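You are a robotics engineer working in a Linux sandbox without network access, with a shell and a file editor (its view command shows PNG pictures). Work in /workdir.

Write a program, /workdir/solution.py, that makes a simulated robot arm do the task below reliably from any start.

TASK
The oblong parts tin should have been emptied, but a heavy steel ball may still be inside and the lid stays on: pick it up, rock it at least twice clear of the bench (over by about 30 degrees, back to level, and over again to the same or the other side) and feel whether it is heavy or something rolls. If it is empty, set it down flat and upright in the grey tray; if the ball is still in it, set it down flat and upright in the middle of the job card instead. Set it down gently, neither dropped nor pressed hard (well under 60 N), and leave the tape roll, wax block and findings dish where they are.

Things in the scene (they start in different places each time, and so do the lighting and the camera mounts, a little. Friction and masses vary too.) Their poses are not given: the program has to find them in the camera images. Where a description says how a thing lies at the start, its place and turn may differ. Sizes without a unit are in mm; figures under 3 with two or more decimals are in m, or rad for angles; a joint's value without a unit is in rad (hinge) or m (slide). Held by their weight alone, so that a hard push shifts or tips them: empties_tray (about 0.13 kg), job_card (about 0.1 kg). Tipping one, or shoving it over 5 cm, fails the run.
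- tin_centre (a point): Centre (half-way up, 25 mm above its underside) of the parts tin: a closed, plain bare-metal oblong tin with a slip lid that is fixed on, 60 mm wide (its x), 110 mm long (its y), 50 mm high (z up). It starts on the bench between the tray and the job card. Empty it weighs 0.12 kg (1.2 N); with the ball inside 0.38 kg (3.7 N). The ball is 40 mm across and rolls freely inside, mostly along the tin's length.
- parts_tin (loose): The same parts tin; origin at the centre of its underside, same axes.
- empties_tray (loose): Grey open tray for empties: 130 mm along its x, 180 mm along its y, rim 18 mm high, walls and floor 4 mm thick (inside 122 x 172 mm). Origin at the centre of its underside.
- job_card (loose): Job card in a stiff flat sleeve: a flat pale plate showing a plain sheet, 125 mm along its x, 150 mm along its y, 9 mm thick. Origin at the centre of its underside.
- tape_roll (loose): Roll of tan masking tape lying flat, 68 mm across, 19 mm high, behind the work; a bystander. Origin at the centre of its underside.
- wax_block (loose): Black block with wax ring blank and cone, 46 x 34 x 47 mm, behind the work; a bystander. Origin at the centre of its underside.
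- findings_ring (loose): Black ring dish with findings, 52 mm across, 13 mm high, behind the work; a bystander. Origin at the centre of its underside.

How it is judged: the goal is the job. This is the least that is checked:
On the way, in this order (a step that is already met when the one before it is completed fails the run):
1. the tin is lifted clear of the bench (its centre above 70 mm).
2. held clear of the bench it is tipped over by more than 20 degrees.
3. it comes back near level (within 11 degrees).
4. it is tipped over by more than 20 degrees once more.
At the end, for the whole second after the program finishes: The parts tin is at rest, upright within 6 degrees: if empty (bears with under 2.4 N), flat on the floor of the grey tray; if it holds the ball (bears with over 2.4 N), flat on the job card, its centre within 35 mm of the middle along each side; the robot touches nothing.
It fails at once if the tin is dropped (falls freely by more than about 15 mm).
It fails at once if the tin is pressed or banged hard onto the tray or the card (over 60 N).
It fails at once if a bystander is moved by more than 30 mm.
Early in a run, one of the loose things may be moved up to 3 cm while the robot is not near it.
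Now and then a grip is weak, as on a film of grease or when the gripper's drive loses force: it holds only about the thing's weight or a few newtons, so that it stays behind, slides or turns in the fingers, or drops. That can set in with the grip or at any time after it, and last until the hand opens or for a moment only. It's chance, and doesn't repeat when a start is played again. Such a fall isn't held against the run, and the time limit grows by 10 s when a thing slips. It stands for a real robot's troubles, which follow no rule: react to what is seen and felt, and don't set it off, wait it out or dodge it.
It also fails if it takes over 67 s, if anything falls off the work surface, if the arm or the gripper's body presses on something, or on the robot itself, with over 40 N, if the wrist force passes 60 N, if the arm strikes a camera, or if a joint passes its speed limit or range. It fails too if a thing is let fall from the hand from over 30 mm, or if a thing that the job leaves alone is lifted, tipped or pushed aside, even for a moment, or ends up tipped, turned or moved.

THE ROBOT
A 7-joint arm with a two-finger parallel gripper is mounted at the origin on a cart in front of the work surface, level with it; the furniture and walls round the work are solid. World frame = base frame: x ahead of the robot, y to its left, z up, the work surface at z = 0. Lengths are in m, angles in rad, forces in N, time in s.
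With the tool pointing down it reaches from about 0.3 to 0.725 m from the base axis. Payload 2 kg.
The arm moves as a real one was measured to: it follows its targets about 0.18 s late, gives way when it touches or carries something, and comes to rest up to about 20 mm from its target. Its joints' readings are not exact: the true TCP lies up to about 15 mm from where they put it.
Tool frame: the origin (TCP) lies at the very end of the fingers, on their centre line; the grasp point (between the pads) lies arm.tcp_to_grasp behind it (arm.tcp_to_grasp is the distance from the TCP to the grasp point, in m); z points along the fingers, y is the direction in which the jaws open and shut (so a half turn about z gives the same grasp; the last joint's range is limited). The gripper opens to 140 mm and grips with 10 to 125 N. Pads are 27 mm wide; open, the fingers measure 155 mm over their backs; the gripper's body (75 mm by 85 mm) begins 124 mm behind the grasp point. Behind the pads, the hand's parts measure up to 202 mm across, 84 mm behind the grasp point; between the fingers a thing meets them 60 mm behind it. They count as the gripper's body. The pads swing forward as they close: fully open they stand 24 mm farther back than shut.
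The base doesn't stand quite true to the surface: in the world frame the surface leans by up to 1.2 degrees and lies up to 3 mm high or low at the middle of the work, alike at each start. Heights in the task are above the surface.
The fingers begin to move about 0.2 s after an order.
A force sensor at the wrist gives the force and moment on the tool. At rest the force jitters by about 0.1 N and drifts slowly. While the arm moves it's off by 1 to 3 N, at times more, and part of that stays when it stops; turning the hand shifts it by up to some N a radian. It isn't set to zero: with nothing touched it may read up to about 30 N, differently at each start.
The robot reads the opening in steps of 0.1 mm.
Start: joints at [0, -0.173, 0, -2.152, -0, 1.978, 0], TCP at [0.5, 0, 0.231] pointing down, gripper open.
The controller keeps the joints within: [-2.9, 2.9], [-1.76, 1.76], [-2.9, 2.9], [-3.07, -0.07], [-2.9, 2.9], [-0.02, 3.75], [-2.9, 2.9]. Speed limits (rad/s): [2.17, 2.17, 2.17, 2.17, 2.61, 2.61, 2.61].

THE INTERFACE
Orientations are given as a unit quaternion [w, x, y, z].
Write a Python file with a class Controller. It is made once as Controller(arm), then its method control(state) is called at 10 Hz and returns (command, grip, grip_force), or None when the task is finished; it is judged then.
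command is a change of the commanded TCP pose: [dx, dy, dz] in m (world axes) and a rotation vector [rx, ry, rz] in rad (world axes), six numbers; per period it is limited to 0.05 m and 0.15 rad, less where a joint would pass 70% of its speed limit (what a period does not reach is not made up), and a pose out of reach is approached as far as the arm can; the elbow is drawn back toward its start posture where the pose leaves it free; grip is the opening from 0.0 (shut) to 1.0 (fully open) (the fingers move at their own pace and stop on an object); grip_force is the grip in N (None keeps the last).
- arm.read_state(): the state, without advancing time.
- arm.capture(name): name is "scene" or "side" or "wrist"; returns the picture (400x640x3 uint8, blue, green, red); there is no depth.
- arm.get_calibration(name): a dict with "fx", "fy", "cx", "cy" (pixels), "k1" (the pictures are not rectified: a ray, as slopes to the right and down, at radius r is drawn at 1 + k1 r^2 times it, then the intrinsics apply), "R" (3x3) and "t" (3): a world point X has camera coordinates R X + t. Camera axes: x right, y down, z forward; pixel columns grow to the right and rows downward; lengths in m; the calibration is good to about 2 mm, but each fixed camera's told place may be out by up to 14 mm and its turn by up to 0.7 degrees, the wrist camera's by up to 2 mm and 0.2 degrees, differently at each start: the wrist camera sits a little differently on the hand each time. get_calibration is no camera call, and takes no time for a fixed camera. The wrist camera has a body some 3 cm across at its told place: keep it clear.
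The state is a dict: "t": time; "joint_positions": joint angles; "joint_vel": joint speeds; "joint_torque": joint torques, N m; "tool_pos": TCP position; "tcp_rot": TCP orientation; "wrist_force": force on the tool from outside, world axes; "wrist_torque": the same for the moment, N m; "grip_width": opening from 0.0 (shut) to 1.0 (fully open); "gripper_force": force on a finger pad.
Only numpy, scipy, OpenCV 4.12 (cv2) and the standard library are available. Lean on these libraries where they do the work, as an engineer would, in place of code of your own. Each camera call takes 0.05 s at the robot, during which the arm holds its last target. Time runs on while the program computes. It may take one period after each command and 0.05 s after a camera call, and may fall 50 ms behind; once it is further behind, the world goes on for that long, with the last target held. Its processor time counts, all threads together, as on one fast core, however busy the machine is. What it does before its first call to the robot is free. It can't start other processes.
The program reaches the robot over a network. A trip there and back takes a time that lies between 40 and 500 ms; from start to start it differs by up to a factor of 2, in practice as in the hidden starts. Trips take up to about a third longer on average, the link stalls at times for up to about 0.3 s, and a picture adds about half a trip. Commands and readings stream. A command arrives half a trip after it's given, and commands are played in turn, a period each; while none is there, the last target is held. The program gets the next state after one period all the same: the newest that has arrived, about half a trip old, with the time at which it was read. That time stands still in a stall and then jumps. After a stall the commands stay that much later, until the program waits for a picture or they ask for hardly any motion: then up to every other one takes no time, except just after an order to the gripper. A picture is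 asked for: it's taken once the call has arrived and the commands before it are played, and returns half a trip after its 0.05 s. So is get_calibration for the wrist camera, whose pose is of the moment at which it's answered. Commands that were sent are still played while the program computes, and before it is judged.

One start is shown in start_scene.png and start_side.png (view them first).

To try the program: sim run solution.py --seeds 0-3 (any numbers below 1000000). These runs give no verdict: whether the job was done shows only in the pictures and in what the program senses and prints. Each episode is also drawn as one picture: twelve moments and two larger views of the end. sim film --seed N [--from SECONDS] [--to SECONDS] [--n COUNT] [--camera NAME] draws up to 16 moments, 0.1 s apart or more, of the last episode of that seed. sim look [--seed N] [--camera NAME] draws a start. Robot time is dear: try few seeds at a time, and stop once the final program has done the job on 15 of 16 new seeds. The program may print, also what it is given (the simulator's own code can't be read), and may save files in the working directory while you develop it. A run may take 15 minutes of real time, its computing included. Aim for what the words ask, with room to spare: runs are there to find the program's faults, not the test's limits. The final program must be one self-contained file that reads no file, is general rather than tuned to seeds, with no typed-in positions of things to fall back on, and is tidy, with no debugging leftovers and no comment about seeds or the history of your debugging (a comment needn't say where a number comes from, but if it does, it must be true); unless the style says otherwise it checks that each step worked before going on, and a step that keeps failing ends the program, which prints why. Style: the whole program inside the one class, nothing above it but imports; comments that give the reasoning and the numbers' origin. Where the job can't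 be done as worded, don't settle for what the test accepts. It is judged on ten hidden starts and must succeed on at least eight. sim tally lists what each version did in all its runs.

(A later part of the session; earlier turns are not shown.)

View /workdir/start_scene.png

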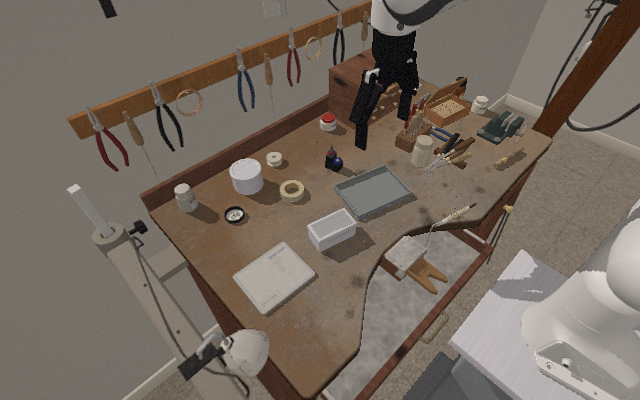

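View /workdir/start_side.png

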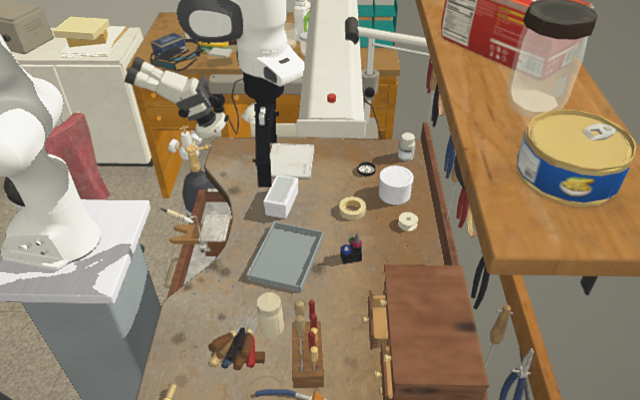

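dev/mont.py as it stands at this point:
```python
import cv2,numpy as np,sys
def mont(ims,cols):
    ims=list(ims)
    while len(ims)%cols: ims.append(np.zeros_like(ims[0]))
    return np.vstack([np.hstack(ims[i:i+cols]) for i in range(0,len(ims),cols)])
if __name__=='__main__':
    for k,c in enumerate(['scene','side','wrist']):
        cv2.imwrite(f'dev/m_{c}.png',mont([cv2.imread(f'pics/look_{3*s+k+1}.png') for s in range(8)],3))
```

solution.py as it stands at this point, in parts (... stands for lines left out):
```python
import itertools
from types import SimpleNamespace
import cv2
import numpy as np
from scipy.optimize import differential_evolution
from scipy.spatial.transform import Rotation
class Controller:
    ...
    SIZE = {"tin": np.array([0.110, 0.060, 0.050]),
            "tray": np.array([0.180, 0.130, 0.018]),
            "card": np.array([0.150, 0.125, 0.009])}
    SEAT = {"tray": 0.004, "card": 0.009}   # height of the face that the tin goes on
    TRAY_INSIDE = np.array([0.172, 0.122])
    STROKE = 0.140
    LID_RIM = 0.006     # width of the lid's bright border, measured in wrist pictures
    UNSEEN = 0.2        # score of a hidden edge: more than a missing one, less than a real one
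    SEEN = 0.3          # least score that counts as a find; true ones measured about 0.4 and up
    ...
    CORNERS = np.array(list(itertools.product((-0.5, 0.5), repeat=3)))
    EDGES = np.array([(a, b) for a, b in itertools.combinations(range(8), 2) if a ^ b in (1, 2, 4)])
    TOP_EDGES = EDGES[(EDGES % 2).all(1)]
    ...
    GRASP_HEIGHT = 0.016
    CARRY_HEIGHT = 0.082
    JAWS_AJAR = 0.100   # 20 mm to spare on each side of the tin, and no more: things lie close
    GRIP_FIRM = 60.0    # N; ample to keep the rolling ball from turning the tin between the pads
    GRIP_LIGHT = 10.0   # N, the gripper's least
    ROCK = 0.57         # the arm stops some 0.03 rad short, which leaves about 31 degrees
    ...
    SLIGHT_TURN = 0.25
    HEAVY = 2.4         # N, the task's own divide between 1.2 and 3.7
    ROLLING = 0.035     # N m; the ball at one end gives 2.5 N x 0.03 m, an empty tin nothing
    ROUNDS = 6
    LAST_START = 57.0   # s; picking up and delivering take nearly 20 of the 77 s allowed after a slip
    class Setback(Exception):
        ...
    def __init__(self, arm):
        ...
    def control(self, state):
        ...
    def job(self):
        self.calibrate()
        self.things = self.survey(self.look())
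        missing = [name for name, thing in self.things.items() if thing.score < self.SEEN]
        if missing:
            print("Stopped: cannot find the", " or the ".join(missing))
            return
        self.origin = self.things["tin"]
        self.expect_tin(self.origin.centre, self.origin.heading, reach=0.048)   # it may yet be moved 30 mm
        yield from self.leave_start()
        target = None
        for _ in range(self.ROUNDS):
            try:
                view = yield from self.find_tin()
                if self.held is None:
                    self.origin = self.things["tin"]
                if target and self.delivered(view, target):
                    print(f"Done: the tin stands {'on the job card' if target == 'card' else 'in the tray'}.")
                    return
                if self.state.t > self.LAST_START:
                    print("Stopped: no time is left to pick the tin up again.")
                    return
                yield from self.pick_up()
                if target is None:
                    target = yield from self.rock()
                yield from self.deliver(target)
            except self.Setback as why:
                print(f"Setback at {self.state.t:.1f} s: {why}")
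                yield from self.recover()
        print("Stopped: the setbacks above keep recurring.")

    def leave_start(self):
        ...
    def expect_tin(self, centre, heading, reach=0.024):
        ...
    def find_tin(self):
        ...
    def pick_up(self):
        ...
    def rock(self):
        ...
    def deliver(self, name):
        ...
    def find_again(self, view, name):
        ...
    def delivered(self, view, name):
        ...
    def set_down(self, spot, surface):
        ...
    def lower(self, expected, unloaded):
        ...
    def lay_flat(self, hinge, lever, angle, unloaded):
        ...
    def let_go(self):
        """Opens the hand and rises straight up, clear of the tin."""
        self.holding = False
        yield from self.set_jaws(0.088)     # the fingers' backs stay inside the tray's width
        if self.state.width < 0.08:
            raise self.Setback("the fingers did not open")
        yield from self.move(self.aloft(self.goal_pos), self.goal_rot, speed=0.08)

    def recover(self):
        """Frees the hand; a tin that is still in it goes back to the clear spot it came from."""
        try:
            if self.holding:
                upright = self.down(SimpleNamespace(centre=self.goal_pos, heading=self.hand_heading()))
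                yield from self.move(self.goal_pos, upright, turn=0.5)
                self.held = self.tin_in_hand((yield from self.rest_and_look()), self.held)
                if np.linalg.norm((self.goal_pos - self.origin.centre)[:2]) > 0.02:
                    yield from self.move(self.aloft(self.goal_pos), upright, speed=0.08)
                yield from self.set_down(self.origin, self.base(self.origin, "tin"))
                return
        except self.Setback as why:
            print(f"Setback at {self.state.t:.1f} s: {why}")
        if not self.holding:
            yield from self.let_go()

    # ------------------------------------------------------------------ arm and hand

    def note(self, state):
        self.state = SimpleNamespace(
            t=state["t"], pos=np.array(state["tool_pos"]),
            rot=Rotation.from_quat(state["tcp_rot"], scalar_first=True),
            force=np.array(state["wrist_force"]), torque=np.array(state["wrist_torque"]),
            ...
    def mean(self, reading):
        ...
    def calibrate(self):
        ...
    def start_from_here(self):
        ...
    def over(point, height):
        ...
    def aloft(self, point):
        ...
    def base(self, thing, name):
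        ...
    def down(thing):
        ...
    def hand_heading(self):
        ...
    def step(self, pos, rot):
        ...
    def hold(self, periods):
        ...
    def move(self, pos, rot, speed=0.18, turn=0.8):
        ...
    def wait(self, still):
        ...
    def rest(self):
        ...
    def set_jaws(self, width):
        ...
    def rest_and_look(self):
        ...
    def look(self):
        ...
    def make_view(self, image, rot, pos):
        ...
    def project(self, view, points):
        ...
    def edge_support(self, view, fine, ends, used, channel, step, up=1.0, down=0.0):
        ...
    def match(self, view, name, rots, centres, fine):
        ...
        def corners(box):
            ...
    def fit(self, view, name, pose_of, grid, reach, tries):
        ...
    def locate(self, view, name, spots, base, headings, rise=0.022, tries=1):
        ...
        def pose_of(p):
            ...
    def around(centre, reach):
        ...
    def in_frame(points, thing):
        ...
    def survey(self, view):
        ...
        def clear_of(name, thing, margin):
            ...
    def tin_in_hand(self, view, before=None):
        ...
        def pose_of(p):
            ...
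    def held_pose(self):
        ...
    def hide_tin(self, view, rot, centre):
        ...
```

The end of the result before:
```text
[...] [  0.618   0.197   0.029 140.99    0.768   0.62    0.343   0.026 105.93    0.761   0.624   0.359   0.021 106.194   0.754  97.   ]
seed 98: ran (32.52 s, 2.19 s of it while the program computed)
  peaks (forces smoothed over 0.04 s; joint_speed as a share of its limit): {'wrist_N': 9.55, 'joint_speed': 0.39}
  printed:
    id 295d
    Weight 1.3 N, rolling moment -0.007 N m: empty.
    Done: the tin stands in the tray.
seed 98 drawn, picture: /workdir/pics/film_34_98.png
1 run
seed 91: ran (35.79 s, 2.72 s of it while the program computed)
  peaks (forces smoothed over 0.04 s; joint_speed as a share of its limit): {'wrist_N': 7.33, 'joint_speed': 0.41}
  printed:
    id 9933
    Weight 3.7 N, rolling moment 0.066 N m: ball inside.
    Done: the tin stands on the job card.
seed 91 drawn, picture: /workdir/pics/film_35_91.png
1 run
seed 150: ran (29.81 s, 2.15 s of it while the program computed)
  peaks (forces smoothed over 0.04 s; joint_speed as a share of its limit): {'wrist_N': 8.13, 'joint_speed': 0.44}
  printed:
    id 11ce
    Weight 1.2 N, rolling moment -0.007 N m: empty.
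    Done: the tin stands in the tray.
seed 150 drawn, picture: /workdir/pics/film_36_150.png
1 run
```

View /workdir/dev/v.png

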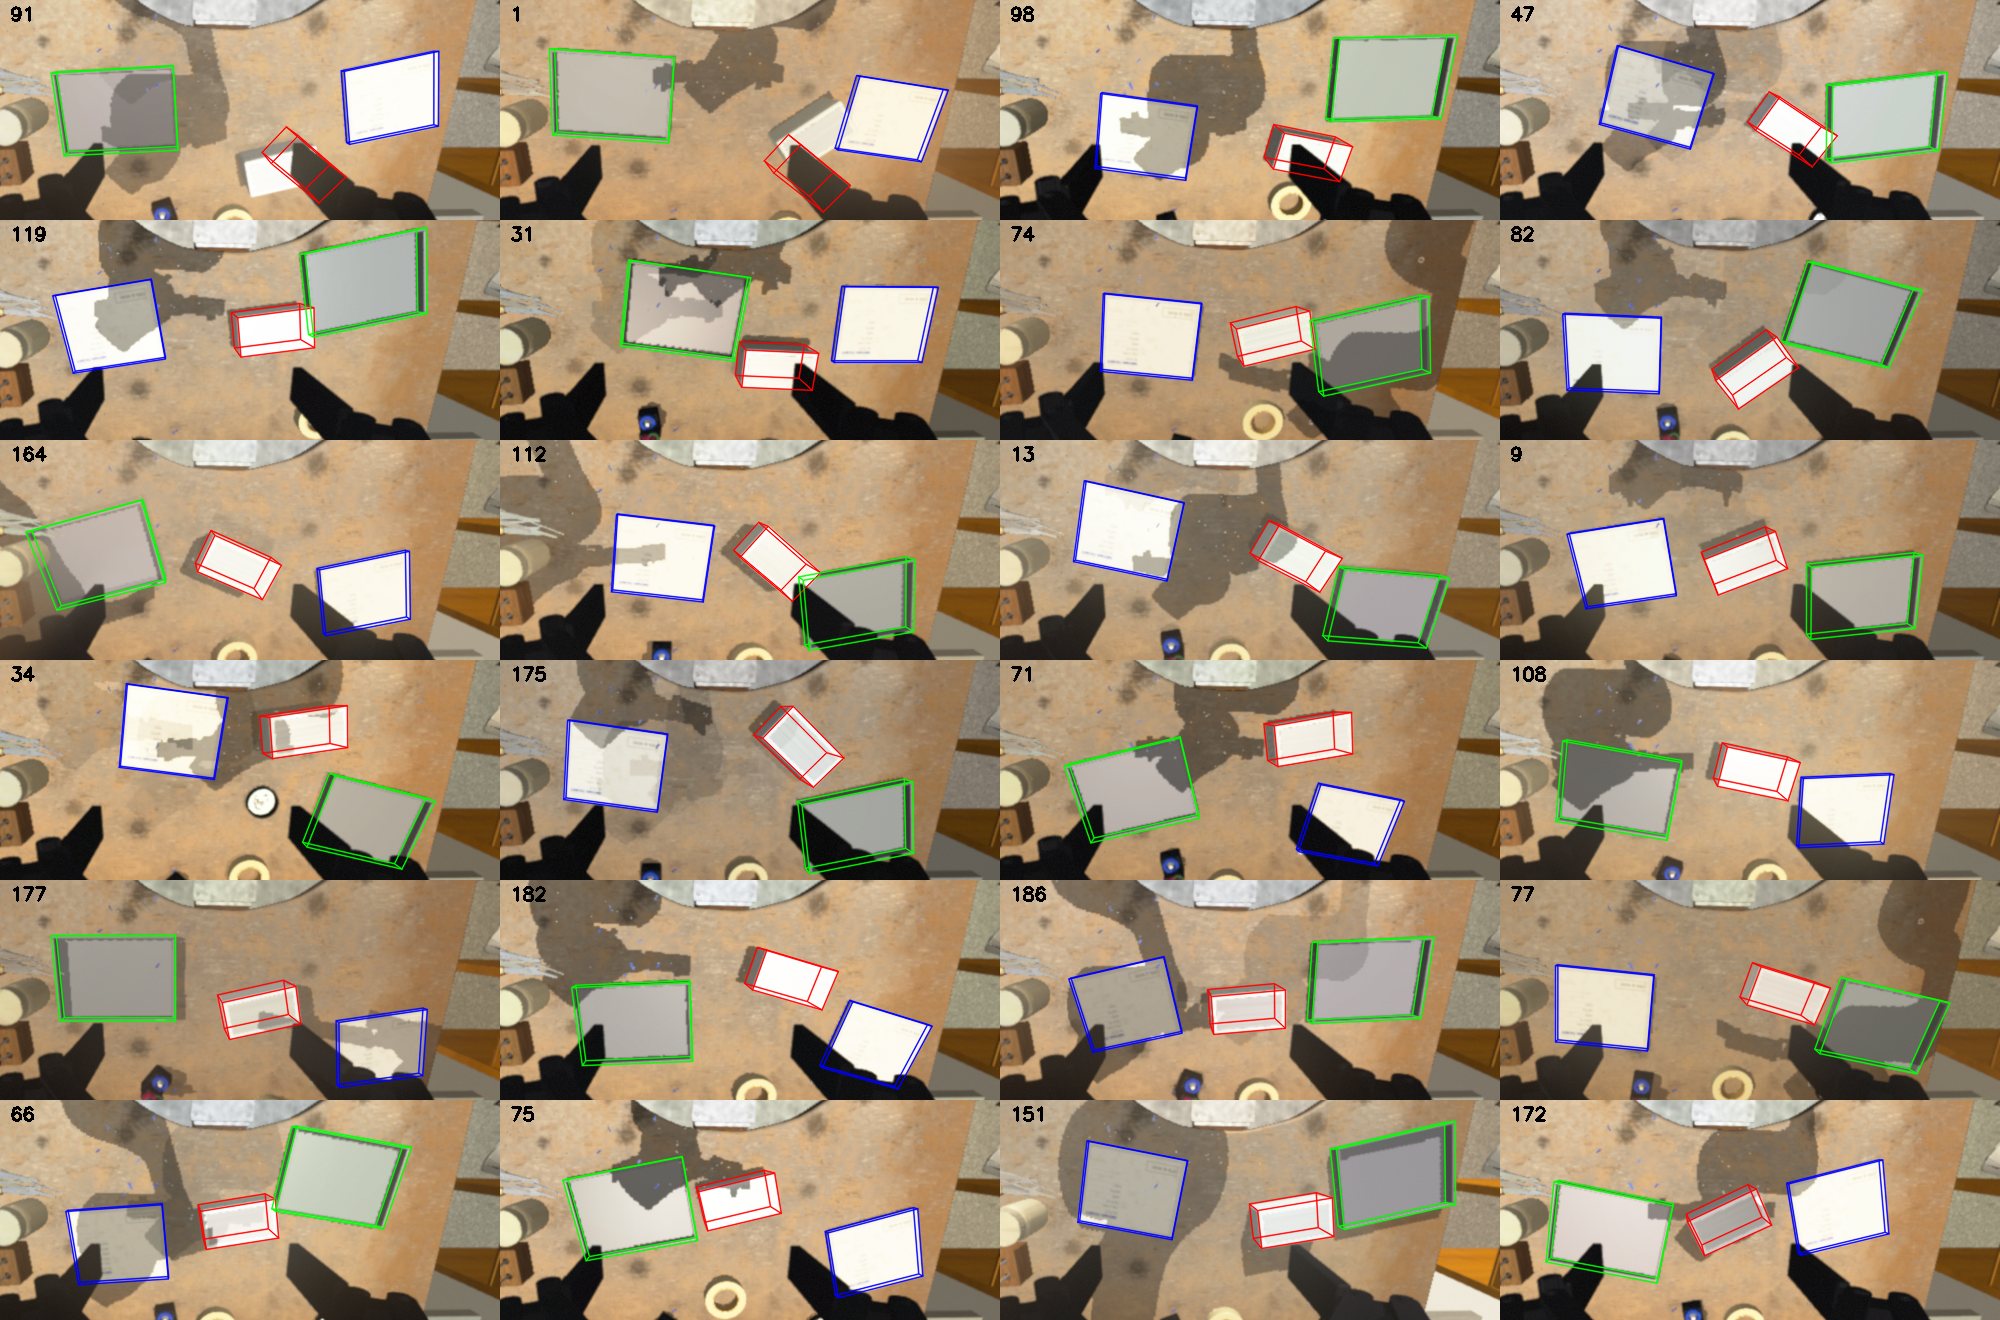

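```bash
cd /workdir; python3 - <<'E'
s=open('solution.py').read()
def rep(a,b,n=1):
    global s
    assert s.count(a)==n,a
    s=s.replace(a,b)
rep('''        missing = [name for name, thing in self.things.items() if thing.score < self.SEEN]
''','''        # A finger may hide much of the tin from here, so that find is judged from close by.
        missing = [name for name in ("tray", "card") if self.things[name].score < self.SEEN]
''')
rep('''                print(f"Setback at {self.state.t:.1f} s: {why}")
                yield from self.recover()
''','''                if not (yield from self.recover(why)):
                    print("Stopped: the hand cannot be freed of the tin.")
                    return
''')
a=s.index('    def recover(');b=s.index('    # ------------------------------------------------------------------ arm')
s=s[:a]+'''    def recover(self, why):
        """Reports a setback and frees the hand. Returns whether that worked."""
        for _ in range(3):
            print(f"Setback at {self.state.t:.1f} s: {why}.")
            try:
                yield from self.put_back() if self.holding else self.let_go()
                return True
            except self.Setback as further:
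                why = further
        return False

    def put_back(self):
        """Returns the tin to the clear spot it came from, to be gripped anew."""
        upright = self.down(SimpleNamespace(centre=self.goal_pos, heading=self.hand_heading()))
        yield from self.move(self.goal_pos, upright, turn=0.5)
        if np.linalg.norm((self.goal_pos - self.origin.centre)[:2]) > 0.02:
            yield from self.move(self.aloft(self.goal_pos), upright, speed=0.08)
        self.held = self.tin_in_hand((yield from self.rest_and_look()), self.held)
        yield from self.set_down(self.origin, self.base(self.origin, "tin"))

'''+s[b:]
open('solution.py','w').write(s)
E
sh -c "sim run solution.py --seeds 1000-1007"
```

```text
seed 1000: ran (31.41 s, 1.68 s of it while the program computed)
  peaks (forces smoothed over 0.04 s; joint_speed as a share of its limit): {'wrist_N': 10.36, 'joint_speed': 0.41}
  printed:
    Weight 3.8 N, rolling moment 0.073 N m: ball inside.
    Done: the tin stands on the job card.
seed 1001: ran (34.07 s, 2.14 s of it while the program computed)
  peaks (forces smoothed over 0.04 s; joint_speed as a share of its limit): {'wrist_N': 10.78, 'joint_speed': 0.39}
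  printed:
    Weight 3.7 N, rolling moment 0.054 N m: ball inside.
    Done: the tin stands on the job card.
seed 1002: ran (29.72 s, 1.71 s of it while the program computed)
  peaks (forces smoothed over 0.04 s; joint_speed as a share of its limit): {'wrist_N': 7.71, 'joint_speed': 0.44}
  printed:
    Weight 1.3 N, rolling moment 0.006 N m: empty.
    Done: the tin stands in the tray.
seed 1003: ran (31.02 s, 2.24 s of it while the program computed)
  peaks (forces smoothed over 0.04 s; joint_speed as a share of its limit): {'wrist_N': 10.01, 'joint_speed': 0.37}
  printed:
    Weight 3.7 N, rolling moment 0.065 N m: ball inside.
    Done: the tin stands on the job card.
seed 1004: ran (30.51 s, 2.25 s of it while the program computed)
  peaks (forces smoothed over 0.04 s; joint_speed as a share of its limit): {'wrist_N': 7.17, 'joint_speed': 0.43}
  printed:
    Weight 1.6 N, rolling moment 0.016 N m: empty.
    Done: the tin stands in the tray.
seed 1005: ran (31.03 s, 2.14 s of it while the program computed)
  peaks (forces smoothed over 0.04 s; joint_speed as a share of its limit): {'wrist_N': 7.35, 'joint_speed': 0.36}
  printed:
    Weight 1.2 N, rolling moment -0.006 N m: empty.
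    Done: the tin stands in the tray.
seed 1006: ran (30.36 s, 2.29 s of it while the program computed)
  peaks (forces smoothed over 0.04 s; joint_speed as a share of its limit): {'wrist_N': 11.18, 'joint_speed': 0.44}
  printed:
    Weight 1.2 N, rolling moment 0.006 N m: empty.
    Done: the tin stands in the tray.
seed 1007: ran (28.91 s, 2.22 s of it while the program computed)
  peaks (forces smoothed over 0.04 s; joint_speed as a share of its limit): {'wrist_N': 10.47, 'joint_speed': 0.43}
  printed:
    Weight 3.8 N, rolling moment 0.054 N m: ball inside.
    Done: the tin stands on the job card.
seed 1000 drawn, picture: /workdir/pics/film_44_1000.png
seed 1001 drawn, picture: /workdir/pics/film_44_1001.png
seed 1002 drawn, picture: /workdir/pics/film_44_1002.png
seed 1003 drawn, picture: /workdir/pics/film_44_1003.png
seed 1004 drawn, picture: /workdir/pics/film_44_1004.png
seed 1005 drawn, picture: /workdir/pics/film_44_1005.png
seed 1006 drawn, picture: /workdir/pics/film_44_1006.png
seed 1007 drawn, picture: /workdir/pics/film_44_1007.png
8 run
```

```bash
cd /workdir; sim run solution.py --seeds 1008-1015; python3 -c "
import cv2,glob,sys
sys.path.insert(0,'dev');from mont import mont
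o=[]
for s in range(1000,1016):
    im=cv2.imread(sorted(glob.glob(f'pics/film_*_{s}.png'))[-1])[675:];im=cv2.resize(im,None,fx=.55,fy=.55,interpolation=cv2.INTER_AREA);cv2.putText(im,str(s),(5,40),0,.7,(0,255,255),2);o.append(im)
cv2.imwrite('dev/v.png',mont(o,3))"
```

View /workdir/dev/v.png

```text
seed 1008: ran (31.67 s, 2.22 s of it while the program computed)
  peaks (forces smoothed over 0.04 s; joint_speed as a share of its limit): {'wrist_N': 8.0, 'joint_speed': 0.47}
  printed:
    Weight 3.6 N, rolling moment 0.070 N m: ball inside.
    Done: the tin stands on the job card.
seed 1009: ran (28.85 s, 1.66 s of it while the program computed)
  peaks (forces smoothed over 0.04 s; joint_speed as a share of its limit): {'wrist_N': 10.27, 'joint_speed': 0.44}
  printed:
    Weight 3.7 N, rolling moment 0.076 N m: ball inside.
    Done: the tin stands on the job card.
seed 1010: ran (30.76 s, 1.72 s of it while the program computed)
  peaks (forces smoothed over 0.04 s; joint_speed as a share of its limit): {'wrist_N': 7.43, 'joint_speed': 0.47}
  printed:
    Weight 3.7 N, rolling moment 0.077 N m: ball inside.
    Done: the tin stands on the job card.
seed 1011: ran (31.58 s, 2.19 s of it while the program computed)
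  peaks (forces smoothed over 0.04 s; joint_speed as a share of its limit): {'wrist_N': 11.43, 'joint_speed': 0.44}
  printed:
    Weight 3.9 N, rolling moment 0.085 N m: ball inside.
    Done: the tin stands on the job card.
seed 1012: ran (29.81 s, 2.24 s of it while the program computed)
  peaks (forces smoothed over 0.04 s; joint_speed as a share of its limit): {'wrist_N': 8.67, 'joint_speed': 0.4}
  printed:
    Weight 1.1 N, rolling moment 0.023 N m: empty.
    Done: the tin stands in the tray.
seed 1013: ran (31.27 s, 2.28 s of it while the program computed)
  peaks (forces smoothed over 0.04 s; joint_speed as a share of its limit): {'wrist_N': 8.01, 'joint_speed': 0.4}
  printed:
    Weight 1.3 N, rolling moment -0.003 N m: empty.
    Done: the tin stands in the tray.
seed 1014: ran (32.08 s, 1.64 s of it while the program computed)
  peaks (forces smoothed over 0.04 s; joint_speed as a share of its limit): {'wrist_N': 8.96, 'joint_speed': 0.49}
  printed:
    Weight 3.8 N, rolling moment 0.094 N m: ball inside.
    Done: the tin stands on the job card.
seed 1015: ran (31.62 s, 2.24 s of it while the program computed)
  peaks (forces smoothed over 0.04 s; joint_speed as a share of its limit): {'wrist_N': 11.44, 'joint_speed': 0.43}
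  printed:
    Weight 3.8 N, rolling moment 0.071 N m: ball inside.
    Done: the tin stands on the job card.
seed 1008 drawn, picture: /workdir/pics/film_52_1008.png
seed 1009 drawn, picture: /workdir/pics/film_52_1009.png
seed 1010 drawn, picture: /workdir/pics/film_52_1010.png
seed 1011 drawn, picture: /workdir/pics/film_52_1011.png
seed 1012 drawn, picture: /workdir/pics/film_52_1012.png
seed 1013 drawn, picture: /workdir/pics/film_52_1013.png
seed 1014 drawn, picture: /workdir/pics/film_52_1014.png
seed 1015 drawn, picture: /workdir/pics/film_52_1015.png
8 run
```

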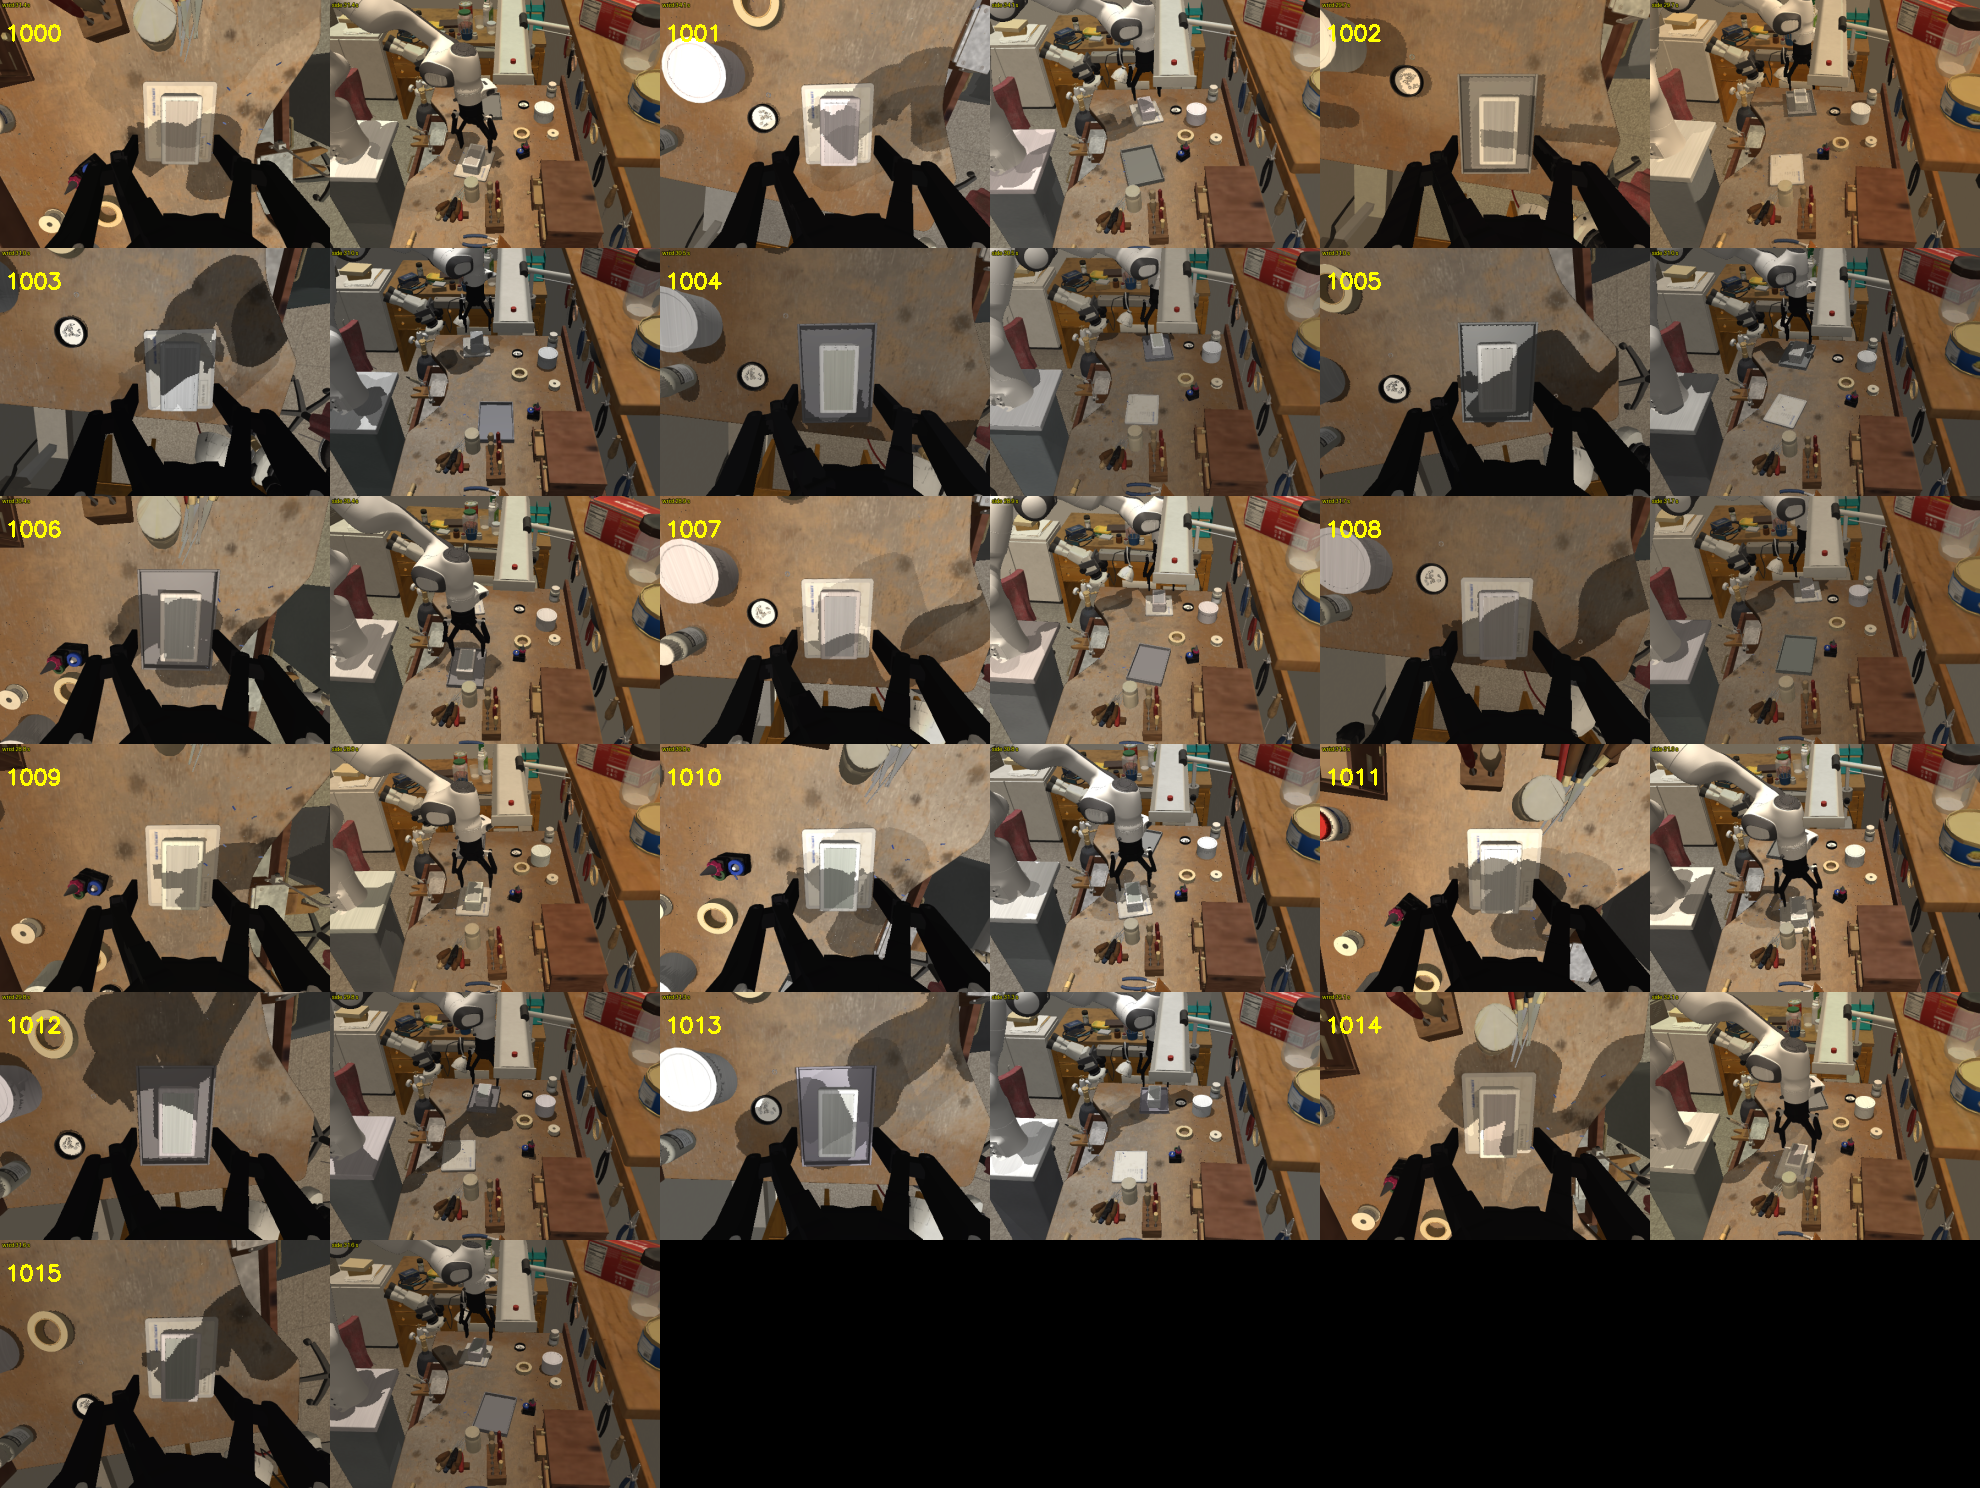

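```bash
cd /workdir; cat > dev/t6.py <<'E'
import sys,pickle,numpy as np
from types import SimpleNamespace as N
from scipy.spatial.transform import Rotation as Rot
sys.path.insert(0,'.');from solution import Controller
raw,pics,fits,lens=pickle.load(open('dev/logs/729e.pkl','rb'))
for holding,lose in ((True,None),(True,20),(False,None)):
    im,rot,pos,st=pics[4];S=dict(t=0.,p=st.pos.copy(),R=st.rot,w=.058 if holding else 0.)
    state=lambda:dict(t=S['t'],tool_pos=S['p'].copy(),tcp_rot=S['R'].as_quat(scalar_first=True),wrist_force=np.zeros(3),wrist_torque=np.zeros(3),grip_width=S['w']/.14,gripper_force=60.)
    c=Controller(N(capture=lambda n:im,read_state=state,tcp_to_grasp=.0188));c.lens=lens;c.trip=.15
    c.mount_rot=st.rot.inv().as_matrix()@rot;c.mount_pos=st.rot.inv().apply(pos-st.pos)
    c.note(state());c.start_from_here();c.origin=N(centre=np.array([.474,.133,.028]),heading=1.42);c.expect_tin(c.origin.centre,1.42)
    c.holding=holding;c.jaws=0;c.weight=1.2;c.held=N(centre=np.array([0,0,-.009]),pitch=0.)
    def g(): print('->',(yield from c.recover('test')))
    c.steps=g();k=0
    while (r:=c.control(state())) is not None:
        k+=1;S['t']+=.1;S['p']+=r[0][:3];S['R']=Rot.from_rotvec(r[0][3:])*S['R']
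        if r[1]>0:S['w']=r[1]*.14
        elif k==lose:S['w']=0
    print(k,S['p'].round(3),round(S['w'],3),round(c.held.pitch,2))
E
python3 dev/t6.py; sim tally | tail -25; grep -n "print\|seed" solution.py; rm -rf __pycache__
```

```text
Setback at 0.0 s: test.
-> True
111 [0.476 0.142 0.085] 0.088 0.77
Setback at 0.0 s: test.
Setback at 2.0 s: the tin slipped out of the fingers.
-> True
26 [0.555 0.276 0.085] 0.088 0.77
Setback at 0.0 s: test.
-> True
7 [0.595 0.355 0.085] 0.088 0.0
versions 1-6: 16 runs
version 7, dev/run.py: 1 runs, on seeds 4; peak wrist force 11 N, highest fall 1 mm, largest shift of a thing to be left alone 169 mm
version 8, dev/run.py: 1 runs, on seeds 4; peak wrist force 14 N, highest fall 34 mm, largest shift of a thing to be left alone 164 mm
version 9, dev/run.py: 1 runs, on seeds 21; peak wrist force 10 N, highest fall 1 mm, largest shift of a thing to be left alone 214 mm
version 10, dev/run.py: 8 runs, on seeds 12-19; peak wrist force 11 N, highest fall 1 mm, largest shift of a thing to be left alone 312 mm
version 11, dev/run.py: 1 runs, on seeds 13; peak wrist force 10 N, highest fall 43 mm, largest shift of a thing to be left alone 313 mm
version 12, dev/run.py: 1 runs, on seeds 13; peak wrist force 33 N, highest fall 14 mm, largest shift of a thing to be left alone 111 mm
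version 13, dev/run.py: 1 runs, on seeds 16; peak wrist force 12 N, highest fall 6 mm, largest shift of a thing to be left alone 0 mm
version 14, dev/run.py: 1 runs, on seeds 13; peak wrist force 27 N, highest fall 8 mm, largest shift of a thing to be left alone 308 mm
version 15, dev/run.py: 1 runs, on seeds 13; peak wrist force 16 N, highest fall 9 mm, largest shift of a thing to be left alone 292 mm
version 16, dev/run.py: 1 runs, on seeds 16; peak wrist force 6 N, highest fall 0 mm, largest shift of a thing to be left alone 0 mm
version 17, dev/run.py: 3 runs, on seeds 91,98,150; peak wrist force 10 N, highest fall 0 mm, largest shift of a thing to be left alone 210 mm
version 18, solution.py as it stands: 16 runs, on seeds 1000-1015; peak wrist force 11 N, highest fall 1 mm, largest shift of a thing to be left alone 283 mm
81:            print("Stopped: cannot find the", " or the ".join(missing))
93:                    print(f"Done: the tin stands {'on the job card' if target == 'card' else 'in the tray'}.")
96:                    print("Stopped: no time is left to pick the tin up again.")
104:                    print("Stopped: the hand cannot be freed of the tin.")
106:        print("Stopped: the setbacks above keep recurring.")
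212:        print(f"Weight {self.weight:.1f} N, rolling moment {rolling:.3f} N m:", "ball inside." if ball else "empty.")
322:            print(f"Setback at {self.state.t:.1f} s: {why}.")
```

```bash
cd /workdir; for s in $(seq 1000 1015); do sim film --seed $s --n 2 --camera side | awk '{print $2}'; done > dev/films.txt; python3 -c "
import cv2,sys,numpy as np
sys.path.insert(0,'dev');from mont import mont
o=[]
for s,f in enumerate(open('dev/films.txt').read().split()):
    im=cv2.imread(f);h,w=im.shape[:2]
    if s==0: print(im.shape);cv2.imwrite('dev/v2.png',im)
    a,b=im[:,:w//2],im[:,w//2:]
    k=(w//2)/640;c=lambda x:cv2.resize(x[int(110*k):int(330*k),int(220*k):int(460*k)],(240,220))
    x=np.hstack([c(a),c(b)]);cv2.putText(x,str(1000+s),(2,212),0,.5,(0,255,255),1);o.append(x)
cv2.imwrite('dev/v.png',mont(o,4))"
```

View /workdir/dev/v.png

```text
(450, 1200, 3)
```

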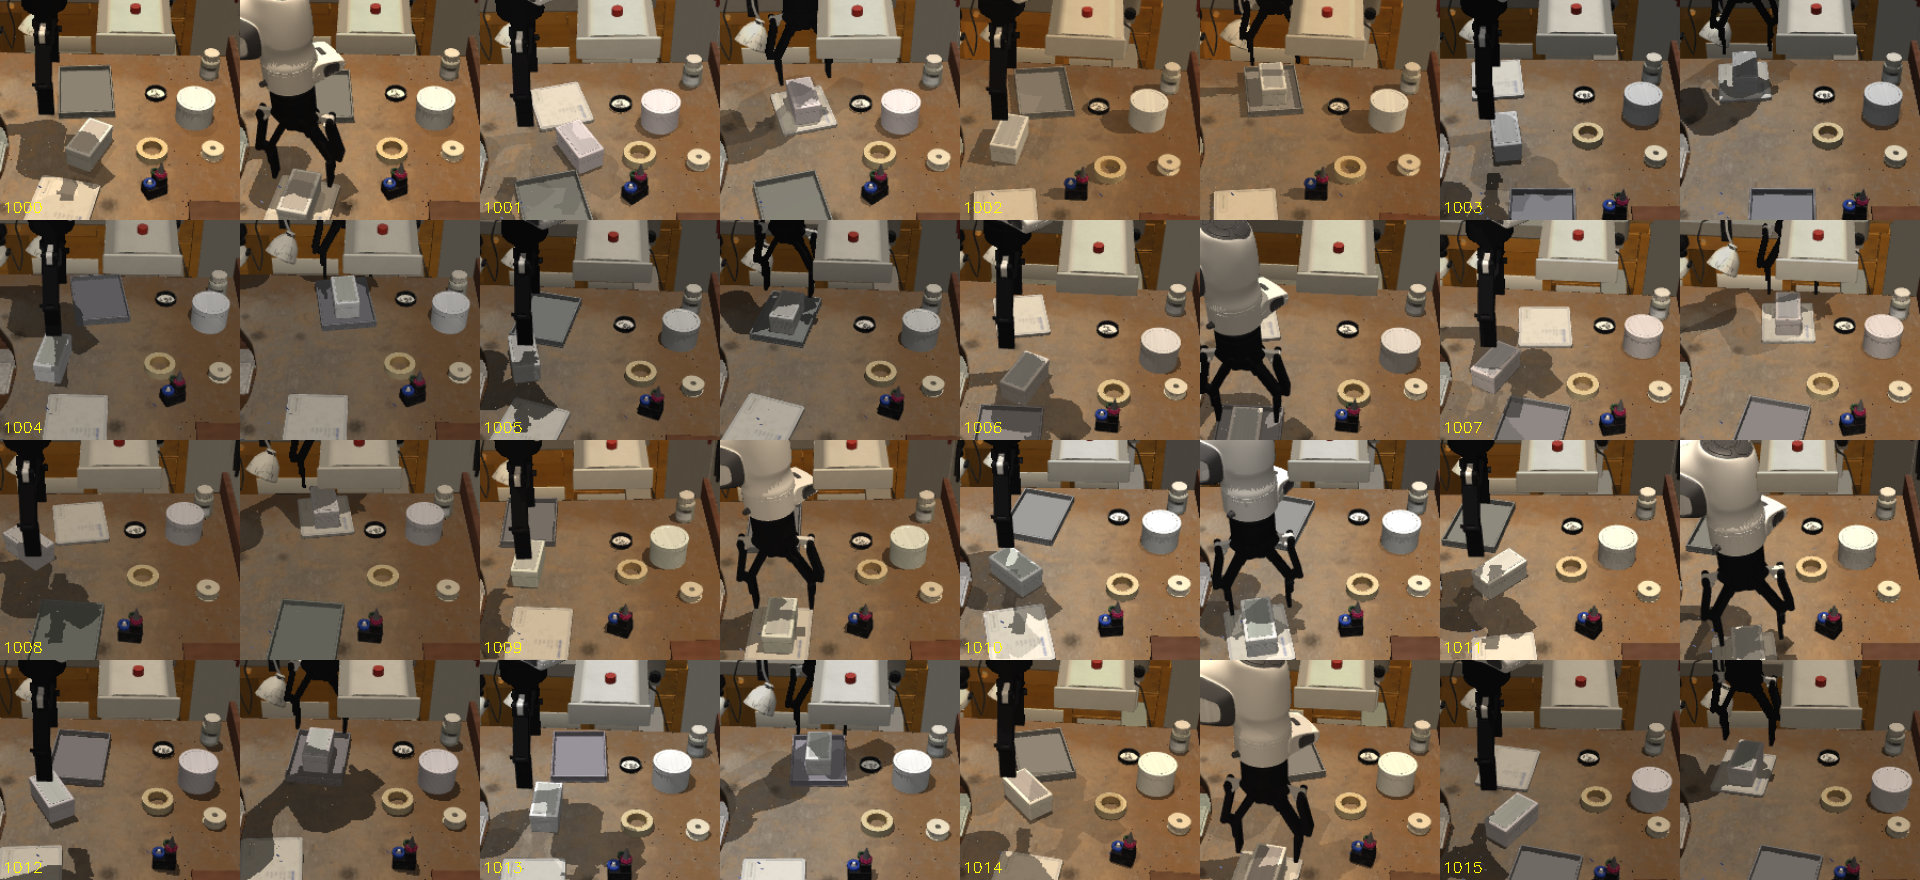

